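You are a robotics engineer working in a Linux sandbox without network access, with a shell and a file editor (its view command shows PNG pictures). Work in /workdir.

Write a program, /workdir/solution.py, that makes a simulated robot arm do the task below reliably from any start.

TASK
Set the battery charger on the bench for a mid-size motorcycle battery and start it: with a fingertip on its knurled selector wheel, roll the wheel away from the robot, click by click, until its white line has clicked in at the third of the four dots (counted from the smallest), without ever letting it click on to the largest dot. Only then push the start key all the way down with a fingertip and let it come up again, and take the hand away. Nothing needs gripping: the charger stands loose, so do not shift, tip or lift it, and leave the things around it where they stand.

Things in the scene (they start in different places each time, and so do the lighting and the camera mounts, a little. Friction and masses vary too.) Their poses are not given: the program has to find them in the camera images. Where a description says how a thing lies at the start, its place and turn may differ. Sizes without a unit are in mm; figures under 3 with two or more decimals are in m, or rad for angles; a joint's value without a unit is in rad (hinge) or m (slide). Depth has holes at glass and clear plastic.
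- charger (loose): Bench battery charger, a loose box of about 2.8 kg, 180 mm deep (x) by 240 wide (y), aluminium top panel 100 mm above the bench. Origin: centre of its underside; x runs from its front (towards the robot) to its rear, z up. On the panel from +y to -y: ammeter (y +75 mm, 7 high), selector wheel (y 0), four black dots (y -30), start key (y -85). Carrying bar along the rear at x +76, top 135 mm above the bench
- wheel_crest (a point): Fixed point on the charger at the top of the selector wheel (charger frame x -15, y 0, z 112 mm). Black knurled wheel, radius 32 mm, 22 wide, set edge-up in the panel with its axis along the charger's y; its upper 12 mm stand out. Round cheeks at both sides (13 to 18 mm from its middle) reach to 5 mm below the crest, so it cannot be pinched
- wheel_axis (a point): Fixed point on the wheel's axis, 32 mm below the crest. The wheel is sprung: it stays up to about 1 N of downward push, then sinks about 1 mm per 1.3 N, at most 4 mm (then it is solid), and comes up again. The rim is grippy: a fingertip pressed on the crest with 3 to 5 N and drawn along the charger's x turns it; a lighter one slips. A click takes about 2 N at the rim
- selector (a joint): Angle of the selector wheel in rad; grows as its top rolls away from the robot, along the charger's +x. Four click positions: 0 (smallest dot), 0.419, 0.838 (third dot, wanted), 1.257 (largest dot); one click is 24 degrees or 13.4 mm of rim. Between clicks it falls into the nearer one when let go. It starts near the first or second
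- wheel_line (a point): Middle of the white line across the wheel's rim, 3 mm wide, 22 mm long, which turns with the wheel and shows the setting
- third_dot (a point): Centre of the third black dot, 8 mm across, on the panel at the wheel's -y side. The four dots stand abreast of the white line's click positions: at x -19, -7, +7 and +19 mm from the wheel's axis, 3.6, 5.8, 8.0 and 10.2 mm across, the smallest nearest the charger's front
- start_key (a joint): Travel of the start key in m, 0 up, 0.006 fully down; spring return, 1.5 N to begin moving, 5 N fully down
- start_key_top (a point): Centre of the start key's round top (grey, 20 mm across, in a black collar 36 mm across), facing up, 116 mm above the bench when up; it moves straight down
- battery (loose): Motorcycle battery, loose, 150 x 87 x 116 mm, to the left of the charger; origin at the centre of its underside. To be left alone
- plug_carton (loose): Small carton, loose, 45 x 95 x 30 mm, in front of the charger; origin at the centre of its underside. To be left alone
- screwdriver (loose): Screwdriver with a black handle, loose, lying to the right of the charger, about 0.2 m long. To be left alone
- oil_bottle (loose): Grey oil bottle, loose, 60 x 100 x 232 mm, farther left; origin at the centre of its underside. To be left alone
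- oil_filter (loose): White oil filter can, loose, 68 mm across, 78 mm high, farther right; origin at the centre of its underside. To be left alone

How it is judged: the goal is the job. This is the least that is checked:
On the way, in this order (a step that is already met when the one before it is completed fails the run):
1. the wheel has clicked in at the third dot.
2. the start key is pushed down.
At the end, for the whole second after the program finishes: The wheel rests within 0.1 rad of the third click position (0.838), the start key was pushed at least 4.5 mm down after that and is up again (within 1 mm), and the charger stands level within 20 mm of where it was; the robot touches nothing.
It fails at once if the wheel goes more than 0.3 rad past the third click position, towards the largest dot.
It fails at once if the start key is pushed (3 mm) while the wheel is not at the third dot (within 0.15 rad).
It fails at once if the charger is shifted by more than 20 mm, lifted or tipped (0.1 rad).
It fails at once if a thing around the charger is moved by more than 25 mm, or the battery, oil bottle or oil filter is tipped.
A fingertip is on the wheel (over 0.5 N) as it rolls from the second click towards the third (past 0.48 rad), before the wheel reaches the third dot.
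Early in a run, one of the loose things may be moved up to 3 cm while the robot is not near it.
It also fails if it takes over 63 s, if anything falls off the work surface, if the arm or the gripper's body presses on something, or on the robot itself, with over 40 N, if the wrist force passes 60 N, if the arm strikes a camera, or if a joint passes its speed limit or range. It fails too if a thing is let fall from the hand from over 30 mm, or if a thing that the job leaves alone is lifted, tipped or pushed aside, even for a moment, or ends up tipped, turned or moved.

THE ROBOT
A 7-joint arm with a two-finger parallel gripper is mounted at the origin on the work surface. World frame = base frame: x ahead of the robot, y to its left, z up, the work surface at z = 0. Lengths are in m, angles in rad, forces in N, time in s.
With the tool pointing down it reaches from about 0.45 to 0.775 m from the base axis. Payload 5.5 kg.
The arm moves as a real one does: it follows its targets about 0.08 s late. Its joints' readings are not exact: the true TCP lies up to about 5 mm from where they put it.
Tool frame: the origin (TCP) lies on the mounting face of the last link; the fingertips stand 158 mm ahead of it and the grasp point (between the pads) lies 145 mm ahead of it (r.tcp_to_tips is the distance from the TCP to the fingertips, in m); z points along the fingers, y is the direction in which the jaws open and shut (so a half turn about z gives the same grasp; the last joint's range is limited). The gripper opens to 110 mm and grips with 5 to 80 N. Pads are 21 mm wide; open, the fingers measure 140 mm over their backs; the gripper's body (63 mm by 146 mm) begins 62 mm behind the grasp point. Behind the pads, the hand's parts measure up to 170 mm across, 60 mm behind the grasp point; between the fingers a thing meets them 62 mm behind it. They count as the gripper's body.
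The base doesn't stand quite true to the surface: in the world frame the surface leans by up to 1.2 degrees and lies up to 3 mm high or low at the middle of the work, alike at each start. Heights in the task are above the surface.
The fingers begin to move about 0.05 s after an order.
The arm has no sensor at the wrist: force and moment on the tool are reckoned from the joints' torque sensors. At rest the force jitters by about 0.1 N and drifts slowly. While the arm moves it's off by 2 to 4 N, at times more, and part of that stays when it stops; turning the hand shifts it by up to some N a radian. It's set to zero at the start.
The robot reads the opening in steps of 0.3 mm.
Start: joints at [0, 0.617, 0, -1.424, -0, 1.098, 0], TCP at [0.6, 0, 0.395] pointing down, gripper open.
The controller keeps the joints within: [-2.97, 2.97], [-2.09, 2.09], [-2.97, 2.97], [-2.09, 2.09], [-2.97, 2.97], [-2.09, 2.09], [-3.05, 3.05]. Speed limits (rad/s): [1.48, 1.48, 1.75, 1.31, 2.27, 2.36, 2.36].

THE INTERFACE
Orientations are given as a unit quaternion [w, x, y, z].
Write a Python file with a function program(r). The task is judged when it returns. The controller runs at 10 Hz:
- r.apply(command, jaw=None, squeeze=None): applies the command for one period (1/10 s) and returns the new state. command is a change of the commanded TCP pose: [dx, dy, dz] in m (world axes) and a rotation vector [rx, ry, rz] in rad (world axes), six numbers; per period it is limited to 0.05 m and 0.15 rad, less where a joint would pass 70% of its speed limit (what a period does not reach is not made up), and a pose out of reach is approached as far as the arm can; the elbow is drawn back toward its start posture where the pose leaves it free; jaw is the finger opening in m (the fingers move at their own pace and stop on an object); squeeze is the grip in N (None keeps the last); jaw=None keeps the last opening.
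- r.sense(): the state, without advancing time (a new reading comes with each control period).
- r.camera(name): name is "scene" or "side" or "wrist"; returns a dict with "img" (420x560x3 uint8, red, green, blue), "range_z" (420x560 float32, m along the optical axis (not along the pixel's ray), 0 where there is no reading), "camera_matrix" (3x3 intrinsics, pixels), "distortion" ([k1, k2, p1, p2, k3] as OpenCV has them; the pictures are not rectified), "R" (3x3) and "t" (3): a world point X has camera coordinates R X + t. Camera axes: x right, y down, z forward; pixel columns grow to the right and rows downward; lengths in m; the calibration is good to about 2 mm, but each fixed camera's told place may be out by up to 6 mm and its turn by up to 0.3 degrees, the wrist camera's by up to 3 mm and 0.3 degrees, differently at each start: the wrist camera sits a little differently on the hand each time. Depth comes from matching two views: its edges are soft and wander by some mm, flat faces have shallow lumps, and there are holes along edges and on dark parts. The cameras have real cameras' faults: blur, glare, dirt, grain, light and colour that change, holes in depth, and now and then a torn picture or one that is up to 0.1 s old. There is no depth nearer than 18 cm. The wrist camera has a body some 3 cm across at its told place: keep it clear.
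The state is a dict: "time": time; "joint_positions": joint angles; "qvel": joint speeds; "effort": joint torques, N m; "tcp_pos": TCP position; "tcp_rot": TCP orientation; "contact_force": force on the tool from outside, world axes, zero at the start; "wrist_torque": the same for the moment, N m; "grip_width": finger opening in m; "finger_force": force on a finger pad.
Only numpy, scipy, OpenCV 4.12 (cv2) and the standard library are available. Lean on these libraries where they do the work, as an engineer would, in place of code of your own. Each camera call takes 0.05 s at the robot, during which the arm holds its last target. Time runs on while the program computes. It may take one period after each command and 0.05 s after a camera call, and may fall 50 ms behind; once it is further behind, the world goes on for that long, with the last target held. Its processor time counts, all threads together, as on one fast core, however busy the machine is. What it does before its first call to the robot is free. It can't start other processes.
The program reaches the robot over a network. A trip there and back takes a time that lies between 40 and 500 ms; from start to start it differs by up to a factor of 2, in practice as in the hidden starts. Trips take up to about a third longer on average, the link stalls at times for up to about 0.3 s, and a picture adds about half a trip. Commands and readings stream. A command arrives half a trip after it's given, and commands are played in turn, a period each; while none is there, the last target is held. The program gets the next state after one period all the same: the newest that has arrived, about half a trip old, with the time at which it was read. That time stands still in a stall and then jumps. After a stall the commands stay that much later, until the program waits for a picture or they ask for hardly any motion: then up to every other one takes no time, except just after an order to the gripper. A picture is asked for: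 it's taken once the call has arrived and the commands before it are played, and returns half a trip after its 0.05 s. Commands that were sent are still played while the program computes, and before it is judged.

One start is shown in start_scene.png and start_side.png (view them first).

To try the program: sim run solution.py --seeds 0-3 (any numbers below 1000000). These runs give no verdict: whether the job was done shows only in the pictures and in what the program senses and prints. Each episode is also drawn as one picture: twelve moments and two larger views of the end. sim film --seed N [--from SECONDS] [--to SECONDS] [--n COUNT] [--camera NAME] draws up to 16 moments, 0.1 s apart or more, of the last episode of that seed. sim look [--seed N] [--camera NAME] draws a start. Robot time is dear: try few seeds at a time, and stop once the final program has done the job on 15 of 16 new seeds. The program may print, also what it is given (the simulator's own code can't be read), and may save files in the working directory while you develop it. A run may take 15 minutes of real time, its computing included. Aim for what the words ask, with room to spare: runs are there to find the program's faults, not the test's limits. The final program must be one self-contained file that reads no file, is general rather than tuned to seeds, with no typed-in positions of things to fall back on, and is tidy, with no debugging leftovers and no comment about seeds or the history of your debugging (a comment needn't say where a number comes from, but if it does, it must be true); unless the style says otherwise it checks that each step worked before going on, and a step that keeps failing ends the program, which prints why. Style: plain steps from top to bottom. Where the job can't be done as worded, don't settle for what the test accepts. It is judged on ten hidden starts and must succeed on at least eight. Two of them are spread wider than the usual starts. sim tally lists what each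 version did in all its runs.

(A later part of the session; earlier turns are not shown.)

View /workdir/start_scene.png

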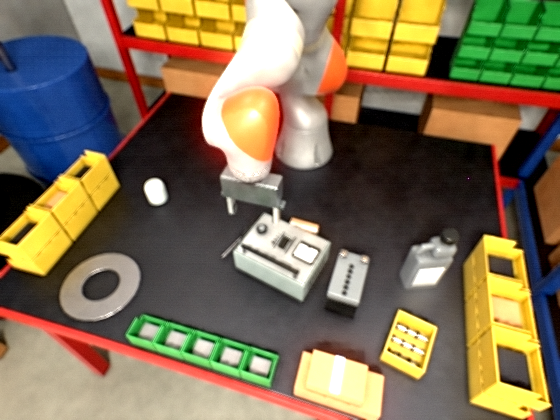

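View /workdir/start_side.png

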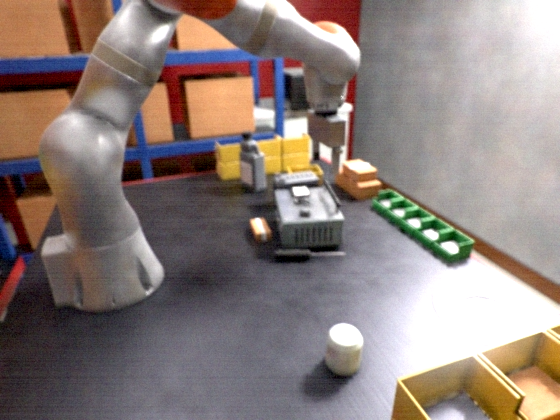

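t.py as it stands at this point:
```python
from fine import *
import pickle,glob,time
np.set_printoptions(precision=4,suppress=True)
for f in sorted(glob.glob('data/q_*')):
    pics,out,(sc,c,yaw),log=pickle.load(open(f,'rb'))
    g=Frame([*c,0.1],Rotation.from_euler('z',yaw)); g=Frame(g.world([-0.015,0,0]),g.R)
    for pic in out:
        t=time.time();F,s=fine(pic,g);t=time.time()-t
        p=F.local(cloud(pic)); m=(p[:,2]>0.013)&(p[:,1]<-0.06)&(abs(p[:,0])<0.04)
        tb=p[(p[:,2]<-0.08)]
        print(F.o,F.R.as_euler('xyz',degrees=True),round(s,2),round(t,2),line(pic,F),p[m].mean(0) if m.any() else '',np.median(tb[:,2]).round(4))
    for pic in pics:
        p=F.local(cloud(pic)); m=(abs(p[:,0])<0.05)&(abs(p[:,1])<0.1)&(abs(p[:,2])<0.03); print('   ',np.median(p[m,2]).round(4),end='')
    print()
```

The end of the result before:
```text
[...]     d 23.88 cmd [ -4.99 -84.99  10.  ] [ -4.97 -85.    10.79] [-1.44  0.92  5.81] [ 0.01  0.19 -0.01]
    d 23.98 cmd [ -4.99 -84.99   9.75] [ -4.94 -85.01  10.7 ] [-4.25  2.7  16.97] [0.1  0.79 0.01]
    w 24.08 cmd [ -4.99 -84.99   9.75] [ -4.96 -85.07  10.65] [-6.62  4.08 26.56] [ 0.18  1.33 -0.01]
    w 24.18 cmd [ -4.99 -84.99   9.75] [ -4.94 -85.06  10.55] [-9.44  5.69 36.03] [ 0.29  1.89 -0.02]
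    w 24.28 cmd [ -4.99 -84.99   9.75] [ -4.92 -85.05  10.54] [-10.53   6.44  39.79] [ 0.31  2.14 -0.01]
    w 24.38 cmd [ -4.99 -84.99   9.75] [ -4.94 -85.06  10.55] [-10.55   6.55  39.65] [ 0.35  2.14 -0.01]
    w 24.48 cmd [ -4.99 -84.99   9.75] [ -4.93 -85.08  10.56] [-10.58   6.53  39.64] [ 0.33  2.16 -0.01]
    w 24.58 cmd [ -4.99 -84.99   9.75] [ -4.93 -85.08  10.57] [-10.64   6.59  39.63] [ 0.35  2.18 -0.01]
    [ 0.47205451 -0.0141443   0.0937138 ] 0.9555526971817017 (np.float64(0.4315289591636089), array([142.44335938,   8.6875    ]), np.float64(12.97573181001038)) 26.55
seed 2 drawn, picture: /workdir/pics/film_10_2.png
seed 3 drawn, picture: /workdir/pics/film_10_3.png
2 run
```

```bash
cd /workdir; cat > solution.py <<'E'
"""Set the battery charger's selector wheel to the third dot, then push its start key.

The fingers stay shut and their flat tips do the work. Depth pictures find the
charger; close-ups from the wrist camera give its exact pose and the wheel's setting;
the height of the wheel and of the key is found by feel.

Positions on the charger are given in the panel frame: origin on the top panel,
straight above the wheel's axis, with the charger's axes. Units are m, rad, N and s.
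"""
from typing import NamedTuple

import cv2
import numpy as np
from scipy.optimize import least_squares
from scipy.signal import find_peaks
from scipy.spatial.transform import Rotation

cv2.setNumThreads(1)

# The charger.
HALF_DEPTH, HALF_WIDTH, PANEL_HEIGHT = 0.090, 0.120, 0.100
WHEEL_FROM_CENTRE = -0.015
WHEEL_RADIUS, CREST, WHEEL_TRAVEL = 0.032, 0.012, 0.004
CLICK, WANTED_CLICK = 0.419, 2                    # clicks count from 0
LINE_AT_FIRST_CLICK = -1.5 * CLICK                # the line's angle from the crest
DOTS = ((-0.019, 0.0036), (-0.007, 0.0058), (0.007, 0.0080), (0.019, 0.0102))  # x, diameter
DOTS_Y = -0.030
STRIP_Y, STRIP_HALF_LENGTH, STRIP_HALF_WIDTH = 0.020, 0.035, 0.0017  # dark, beside the wheel
KEY_X, KEY_Y, KEY_TOP, KEY_TRAVEL = -0.005, -0.085, 0.016, 0.006

# The hand.
PERIOD = 0.1
POINT_DOWN = Rotation.from_euler("y", np.pi)
VIEWPOINTS = ((-0.045, -0.020, 0.070), (-0.055, 0.005, 0.085), (-0.035, -0.045, 0.085))
NEAREST_VIEWPOINT = 0.425                         # from the robot's base axis
HOVER = 0.032                                     # fingertips clear of wheel and key
ROLL_SINK = 0.0026                                # presses the wheel with about 4 N
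CREEP = 0.0006                                    # speed at which a hard stop is met
FORCE_LIMIT = 35.0


class Failed(Exception):
    """A step did not work; the message says why."""


class Frame(NamedTuple):
    origin: np.ndarray
    turn: Rotation

    def to_world(self, points):
        return np.asarray(points) @ self.turn.as_matrix().T + self.origin

    def to_local(self, points):
        return (np.asarray(points) - self.origin) @ self.turn.as_matrix()


class View(NamedTuple):
    """What one close-up shows."""
    panel: Frame
    selector: float
    picture: dict

    @property
    def click(self):
        return round(self.selector / CLICK)


# ---------------------------------------------------------------- seeing

def point_cloud(picture, stride):
    """World points of every stride-th pixel that has depth."""
    rows, cols = stride * np.array(np.nonzero(picture["range_z"][::stride, ::stride] > 0))
    if len(rows) == 0:
        return np.empty((0, 3))
    pixels = np.column_stack([cols, rows]).astype(np.float32)[:, None]
    rays = cv2.undistortPoints(pixels, picture["camera_matrix"], np.asarray(picture["distortion"]))
    points = cv2.convertPointsToHomogeneous(rays)[:, 0] * picture["range_z"][rows, cols, None]
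    return (points - picture["t"]) @ picture["R"]


def brightness_at(picture, grid):
    """The picture's grey values at a 2-D grid of world points."""
    pixels, _ = cv2.projectPoints(grid.reshape(-1, 3), cv2.Rodrigues(picture["R"])[0], picture["t"],
                                  picture["camera_matrix"], np.asarray(picture["distortion"]))
    grey = cv2.cvtColor(picture["img"], cv2.COLOR_RGB2GRAY).astype(np.float32)
    return cv2.remap(grey, pixels.reshape(*grid.shape[:2], 2).astype(np.float32), None,
                     cv2.INTER_LINEAR, borderMode=cv2.BORDER_REPLICATE)


def square_grid(half_cells, cell, yaw=0.0):
    """x and y of the cells of a centred square grid, in axes turned by yaw."""
    x, y = cell * np.mgrid[-half_cells:half_cells + 1, -half_cells:half_cells + 1]
    return x * np.cos(yaw) + y * np.sin(yaw), y * np.cos(yaw) - x * np.sin(yaw)


def find_box(pictures):
    """Rough panel frame: a plateau of the charger's size in the height map. None if absent."""
    cell, corner, shape = 0.005, np.array([0.25, -0.6]), (140, 240)
    points = np.vstack([point_cloud(picture, 1) for picture in pictures])
    cells = np.floor((points[:, :2] - corner) / cell).astype(int)
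    keep = ((cells >= 0) & (cells < shape)).all(axis=1) & (points[:, 2] < PANEL_HEIGHT + 0.06)
    heights = np.full(shape, np.nan)
    np.fmax.at(heights, tuple(cells[keep].T), points[keep, 2])
    evidence = (abs(heights - PANEL_HEIGHT) < 0.03).astype(np.float32) - (heights < PANEL_HEIGHT / 2)

    matches = []
    for yaw in np.radians(np.arange(-75, 76, 3)):
        x, y = square_grid(40, cell, yaw)
        outside = np.maximum(abs(x) - HALF_DEPTH, abs(y) - HALF_WIDTH)
        outline = np.select([outside < 0, outside < 0.025], [1, -1]).astype(np.float32)
        scores = cv2.filter2D(evidence, -1, outline / abs(outline).sum(), borderType=cv2.BORDER_CONSTANT)
        _, score, _, (col, row) = cv2.minMaxLoc(scores)
        matches.append((score, yaw, row, col))
    score, yaw, row, col = max(matches)
    if score < 0.45:
        return None
    centre = Frame(np.append(corner + cell * np.array([row + 0.5, col + 0.5]), PANEL_HEIGHT),
                   Rotation.from_euler("z", yaw))
    return Frame(centre.to_world([WHEEL_FROM_CENTRE, 0, 0]), centre.turn)


def fit_panel_plane(picture, guess):
    """The guessed frame, laid onto the panel as the depth shows it. None if it shows too little."""
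    points = guess.to_local(point_cloud(picture, 4))
    points = points[(abs(points - [0.01, -0.02, 0]) < [0.06, 0.07, 0.03]).all(axis=1)]
    if len(points) < 300:
        return None
    terms = np.column_stack([points[:, :2], np.ones(len(points))])
    slope_x, slope_y, height = least_squares(
        lambda plane: terms @ plane - points[:, 2], [0, 0, np.median(points[:, 2])],
        loss="cauchy", f_scale=0.001).x
    return Frame(guess.to_world([0, 0, height]), guess.turn * Rotation.from_rotvec([slope_y, -slope_x, 0]))


def match_markings(picture, plane, max_degrees):
    """The frame, slid and turned in its plane onto the dots and strips. None if they do not match."""
    cell, half = 0.0005, 85
    x, y = square_grid(2 * half, cell)
    top_view = brightness_at(picture, plane.to_world(np.dstack([x, y, np.zeros_like(x)])))
    top_view /= 1 + cv2.morphologyEx(cv2.GaussianBlur(top_view, (0, 0), 1.5),
                                     cv2.MORPH_CLOSE, np.ones((31, 31)))
    matches = []
    for yaw in np.radians(np.arange(-max_degrees, max_degrees + 1)):
        x, y = square_grid(half, cell, yaw)
        distance = np.maximum(abs(x) - STRIP_HALF_LENGTH, abs(abs(y) - STRIP_Y) - STRIP_HALF_WIDTH)
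        for dot_x, diameter in DOTS:
            distance = np.minimum(distance, np.hypot(x - dot_x, y - DOTS_Y) - diameter / 2)
        pattern = np.clip(distance / 0.001 + 0.5, 0, 1).astype(np.float32)
        # The wheel and its cheeks stand out of the plane, so they are masked off.
        mask = (distance < 0.005) & ((abs(y) > 0.019) | (abs(x) > 0.029))
        scores = cv2.matchTemplate(top_view, pattern, cv2.TM_CCOEFF_NORMED, mask=mask.astype(np.float32))
        _, score, _, (col, row) = cv2.minMaxLoc(np.nan_to_num(scores, posinf=0, neginf=0))
        matches.append((score, yaw, row, col))
    score, yaw, row, col = max(matches)
    if score < 0.65:
        return None
    return Frame(plane.to_world([(row - half) * cell, (col - half) * cell, 0]),
                 plane.turn * Rotation.from_euler("z", yaw))


def read_selector(picture, panel):
    """The wheel's angle, from the white line on its rim. None if no line stands out."""
    angles = np.linspace(-0.8, 0.8, 161)
    angle, y = np.meshgrid(angles, np.linspace(-0.008, 0.008, 17), indexing="ij")
    rim = np.dstack([WHEEL_RADIUS * np.sin(angle), y, CREST - WHEEL_RADIUS * (1 - np.cos(angle))])
    profile = np.median(brightness_at(picture, panel.to_world(rim)), axis=1)
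    _, peaks = find_peaks(profile, prominence=15, wlen=41, width=0)
    strengths = peaks["prominences"]
    if len(strengths) == 0 or np.sum(strengths > strengths.max() / 2) > 1:
        return None
    best = strengths.argmax()
    middle = (peaks["left_ips"][best] + peaks["right_ips"][best]) / 2
    return float(np.interp(middle, np.arange(len(angles)), angles)) - LINE_AT_FIRST_CLICK


def read_close_up(picture, guess, max_degrees):
    """A View of the charger with its wheel in a click position, or None."""
    plane = fit_panel_plane(picture, guess)
    panel = plane and match_markings(picture, plane, max_degrees)
    selector = panel and read_selector(picture, panel)
    if selector is None:
        return None
    view = View(panel, selector, picture)
    return view if abs(selector - view.click * CLICK) < 0.1 else None


def key_height(view):
    """Height of the key's top above the panel. None if it has no depth."""
    points = view.panel.to_local(point_cloud(view.picture, 1))
    on_key = np.hypot(points[:, 0] - KEY_X, points[:, 1] - KEY_Y) < 0.007
    return np.median(points[on_key, 2]) if on_key.sum() >= 20 else None


# ---------------------------------------------------------------- moving

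class Hand:
    """Moves the shut fingertips, keeping track of the commanded TCP pose."""

    def __init__(self, r):
        self.r = r
        self.state = r.sense()
        self.adopt_sensed_pose()

    def adopt_sensed_pose(self):
        self.position = np.array(self.state["tcp_pos"])
        self.turn = Rotation.from_quat(np.roll(self.state["tcp_rot"], -1))

    def tips(self, panel):
        """Sensed place of the fingertips in the panel frame."""
        return panel.to_local(self.state["tcp_pos"]) - [0, 0, self.r.tcp_to_tips]

    def step(self, shift=(0, 0, 0), twist=(0, 0, 0), guarded=True):
        self.state = self.r.apply([*shift, *twist])
        self.position = self.position + shift
        self.turn = Rotation.from_rotvec(twist) * self.turn
        force = np.linalg.norm(self.state["contact_force"])
        if guarded and force > FORCE_LIMIT:
            raise Failed(f"the hand met {force:.0f} N")

    def glide(self, panel, tips, speed):
        """Send the fingertips in a straight line to a place, square to the panel."""
        shift = panel.to_world(np.add(tips, [0, 0, self.r.tcp_to_tips])) - self.position
        twist = (panel.turn * POINT_DOWN * self.turn.inv()).as_rotvec()
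        duration = max(np.linalg.norm(shift) / speed, np.linalg.norm(twist) / 0.6)
        phases = np.linspace(0, np.pi, int(duration / PERIOD) + 3)
        for share in np.diff(-np.cos(phases) / 2):
            self.step(shift * share, twist * share)

    def settle(self):
        """Hold until the arm is reported at its target; False if it does not get there."""
        for _ in range(12):
            self.step()
            if np.linalg.norm(self.state["tcp_pos"] - self.position) < 0.0005:
                return True
        return False

    def go(self, panel, tips, speed=0.12):
        """Glide through free air and check the arrival."""
        for _ in range(3):
            self.glide(panel, tips, speed)
            if self.settle():
                return
            self.adopt_sensed_pose()
        raise Failed("the arm cannot reach its place over the charger")

    def press_to_stop(self, panel, lowest, force_rise, speed):
        """Press down, slowing as the force grows, until it has risen by force_rise.

        Returns the fingertips' height then. The force reading has an offset that
        depends on the motion, so the rise counts from the first readings of this descent.
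        """
        up = panel.turn.apply([0, 0, 1])
        first_readings, last_time = [], None
        while self.tips(panel)[2] > lowest:
            force = self.state["contact_force"] @ up
            if len(first_readings) < 12:
                first_readings.append(force)
            rise = force - np.median(first_readings)
            if rise > force_rise:
                return self.tips(panel)[2]
            if np.linalg.norm(self.state["tcp_pos"] - self.position) > 0.004:
                raise Failed("the arm does not follow its downward push")
            link_stalled = self.state["time"] == last_time
            last_time = self.state["time"]
            pace = 0 if link_stalled else np.clip(speed * (1 - rise / 5), CREEP, speed)
            self.step(-up * pace * PERIOD)
        raise Failed("the fingertips felt no stop where the pictures show one")

    def rise(self, distance):
        """Go straight up, whatever the force."""
        for _ in range(10):
            self.step((0, 0, distance / 10), guarded=False)


# ---------------------------------------------------------------- the steps

def shut_fingers(hand):
    hand.r.apply(np.zeros(6), jaw=0.0, squeeze=20)
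    for _ in range(25):
        hand.step()
        if hand.state["grip_width"] < 0.003:
            return
    raise Failed("the fingers do not shut")


def inspect(hand, panel):
    """Take close-ups until two in a row agree, from another viewpoint if need be."""
    for viewpoint in VIEWPOINTS:
        place = panel.to_world(viewpoint)
        place[:2] *= max(1, NEAREST_VIEWPOINT / np.linalg.norm(place[:2]))
        hand.go(panel, panel.to_local(place))
        last = None
        for _ in range(4):
            picture = hand.r.camera("wrist")
            view = read_close_up(picture, last.panel, 2) if last else read_close_up(picture, panel, 10)
            if (view and last and abs(view.selector - last.selector) < 0.06
                    and np.linalg.norm(view.panel.origin - last.panel.origin) < 0.0015):
                return view
            last = view
    raise Failed("the dots and the wheel's line cannot be made out")


def find_charger(hand):
    reason = "no box of the charger's size is seen"
    for _ in range(3):
        rough = find_box([hand.r.camera(name) for name in ("scene", "side", "wrist")])
        if rough:
            try:
                return inspect(hand, rough)
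            except Failed as failure:
                reason = str(failure)
                hand.rise(0.05)
                hand.settle()
    raise Failed(reason)


def roll_one_click(hand, panel, wheel_stop, sink):
    """Press the wheel in by sink and draw the fingertips one click along its crest.

    wheel_stop is the fingertips' height with the wheel fully sunk. If it is None,
    it is found by feel first. It is returned either way.
    """
    half_stroke = WHEEL_RADIUS * CLICK / 2
    hand.go(panel, (-half_stroke, 0, HOVER))
    if wheel_stop is None:
        hand.go(panel, (-half_stroke, 0, CREST + 0.008), 0.03)
        wheel_stop = hand.press_to_stop(panel, CREST - WHEEL_TRAVEL - 0.006, force_rise=9, speed=0.0025)
    else:
        hand.glide(panel, (-half_stroke, 0, wheel_stop + WHEEL_TRAVEL + 0.002), 0.03)
    height = wheel_stop + WHEEL_TRAVEL - sink
    hand.glide(panel, (-half_stroke, 0, height), 0.008)
    hand.settle()
    hand.glide(panel, (half_stroke, 0, height), 0.012)
    hand.settle()
    hand.glide(panel, (half_stroke, 0, HOVER), 0.03)
    return wheel_stop


def push_key(hand, panel, wheel_stop):
    """Push the key onto its stop and let it up. The wheel's stop tells where that lies."""
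    expected = wheel_stop + (KEY_TOP - KEY_TRAVEL) - (CREST - WHEEL_TRAVEL)
    hand.go(panel, (KEY_X, KEY_Y, HOVER))
    hand.glide(panel, (KEY_X, KEY_Y, expected + KEY_TRAVEL + 0.002), 0.03)
    hand.glide(panel, (KEY_X, KEY_Y, expected + 0.0015), 0.008)
    hand.settle()
    stop = hand.press_to_stop(panel, expected - 0.0025, force_rise=6, speed=CREEP)
    hand.glide(panel, (KEY_X, KEY_Y, HOVER), 0.03)
    if stop > expected + 0.001:
        raise Failed(f"the key stopped {1000 * (stop - expected):.1f} mm short of fully down")
    print(f"key pushed onto its stop, {1000 * (stop - expected):+.1f} mm from where it was expected")


def check_key_is_up(hand, view):
    for _ in range(3):
        height = key_height(view)
        if height is not None and height > KEY_TOP - 0.0015:
            return
        view = inspect(hand, view.panel)
    raise Failed("the key is not seen to have come up again")


def set_and_start(hand):
    # 1. Shut the fingers, find the charger and read its wheel.
    shut_fingers(hand)
    view = find_charger(hand)
    start = view.panel.origin
    print(f"charger found, wheel at dot {view.click + 1} ({view.selector:.2f} rad)")
    if view.click >= WANTED_CLICK:
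        raise Failed("the wheel does not start below the third dot")

    # 2. Roll click by click and look after each; press a little harder after a slip.
    wheel_stop, slips = None, 0
    while view.click < WANTED_CLICK:
        before = view.click
        wheel_stop = roll_one_click(hand, view.panel, wheel_stop, ROLL_SINK + 0.0005 * slips)
        view = inspect(hand, view.panel)
        print(f"rolled, wheel at dot {view.click + 1} ({view.selector:.2f} rad)")
        if np.linalg.norm(view.panel.origin - start) > 0.010:
            raise Failed("the charger has shifted")
        slips += view.click <= before
        if slips == 3:
            raise Failed("the wheel keeps slipping under the fingertips")
    if view.click != WANTED_CLICK:
        raise Failed("the wheel went past the third dot")

    # 3. Push the start key, then see that it is up and the wheel has stayed.
    push_key(hand, view.panel, wheel_stop)
    view = inspect(hand, view.panel)
    if view.click != WANTED_CLICK:
        raise Failed("the wheel has left the third dot")
    check_key_is_up(hand, view)
    print(f"charger started: wheel at {view.selector:.2f} rad, key up, "
          f"charger {1000 * np.linalg.norm(view.panel.origin - start):.1f} mm from where it was")


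def program(r):
    hand = Hand(r)
    try:
        set_and_start(hand)
    except Failed as failure:
        print(f"stopped: {failure}")

    # 4. Take the hand away.
    hand.rise(0.08)
    hand.settle()
E
cat > t.py <<'E'
from solution import *
import pickle,glob,time
for f in sorted(glob.glob('data/q_*')):
    pics,out,_,log=pickle.load(open(f,'rb'))
    g=find_box(pics)
    for pic in out:
        v=read_close_up(pic,g,10); print(v.panel.origin.round(4),round(v.selector,3),key_height(v))
    # shifted guesses
    for d in ([.035,0,0],[-.035,0,0],[0,.035,0],[0,-.035,0]):
        v=read_close_up(out[0],Frame(g.to_world(d),g.turn*Rotation.from_euler('z',.08)),10); print('   ',v and (v.panel.origin.round(4),round(v.selector,3)))
E
python3 t.py
cat > harness.txt <<'E'

_program=program
def program(r):
    import pickle
    log=[];pics=[]
    class P:
        tcp_to_tips=r.tcp_to_tips
        def sense(s): return r.sense()
        def apply(s,*a,**k):
            st=r.apply(*a,**k); log.append((a[0],st)); return st
        def camera(s,n):
            c=r.camera(n); pics.append((n,r.sense()['time'],c)); return c
    _program(P())
    pickle.dump((log,pics),open('data/r_%.4f_%.4f.pkl'%tuple(log[-1][1]['tcp_pos'][:2]),'wb'))
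    print('r_%.4f_%.4f'%tuple(log[-1][1]['tcp_pos'][:2]),len(pics),'pics')
E
cat solution.py harness.txt > dbg.py
```

```text
[ 0.4721 -0.0143  0.0937] 0.019 0.016796615663296405
[ 0.4727 -0.0146  0.0938] -0.004 None
[ 0.4719 -0.0138  0.0939] 0.005 None
    (array([ 0.4725, -0.0144,  0.0939]), 0.007)
    (array([ 0.4726, -0.0142,  0.0938]), -0.003)
    (array([ 0.4723, -0.0143,  0.0938]), 0.011)
    (array([ 0.4721, -0.0141,  0.0938]), 0.017)
[ 0.4718 -0.0937  0.093 ] -0.003 0.01685274074593867
[ 0.4723 -0.0938  0.093 ] -0.026 None
[ 0.472  -0.0927  0.0928] -0.037 None
    (array([ 0.4722, -0.0935,  0.0931]), -0.017)
    (array([ 0.4724, -0.0934,  0.093 ]), -0.027)
    (array([ 0.4721, -0.0933,  0.093 ]), -0.012)
    (array([ 0.472 , -0.0936,  0.0931]), -0.008)
[ 0.5485 -0.2057  0.0879] 0.414 0.0166978267075992
[ 0.5485 -0.2057  0.0881] 0.413 None
[ 0.5487 -0.2053  0.0877] 0.401 None
    (array([ 0.5483, -0.206 ,  0.0881]), 0.418)
    (array([ 0.5485, -0.206 ,  0.088 ]), 0.414)
    (array([ 0.5483, -0.2058,  0.088 ]), 0.422)
    (array([ 0.5487, -0.2057,  0.088 ]), 0.41)
[ 0.5649 -0.0845  0.0916] -0.003 0.01670157718410044
[ 0.5647 -0.085   0.0915] -0.002 None
[ 0.5644 -0.0843  0.0914] -0.013 None
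    (array([ 0.5651, -0.0846,  0.0917]), -0.009)
    (array([ 0.5653, -0.0845,  0.0916]), -0.019)
    (array([ 0.5654, -0.085 ,  0.0916]), -0.03)
    (array([ 0.5653, -0.0847,  0.0916]), -0.024)
[ 0.5762 -0.0627  0.0879] 0.4 0.016754071349733567
[ 0.5762 -0.0627  0.088 ] 0.405 None
[ 0.5754 -0.0619  0.0877] 0.41 None
    (array([ 0.5756, -0.0626,  0.0881]), 0.419)
    (array([ 0.5759, -0.0625,  0.088 ]), 0.414)
    (array([ 0.5761, -0.0625,  0.0879]), 0.406)
    (array([ 0.576 , -0.0622,  0.0879]), 0.41)
[0.6831 0.0459 0.0875] -0.009 0.01691671326070945
[0.6831 0.0459 0.0877] -0.015 None
[0.6825 0.0462 0.0871] -0.002 None
    (array([0.6833, 0.0456, 0.0877]), -0.017)
    (array([0.683 , 0.0456, 0.0876]), -0.004)
    (array([0.6832, 0.0457, 0.0875]), -0.013)
    (array([0.683 , 0.0459, 0.0876]), -0.007)
```

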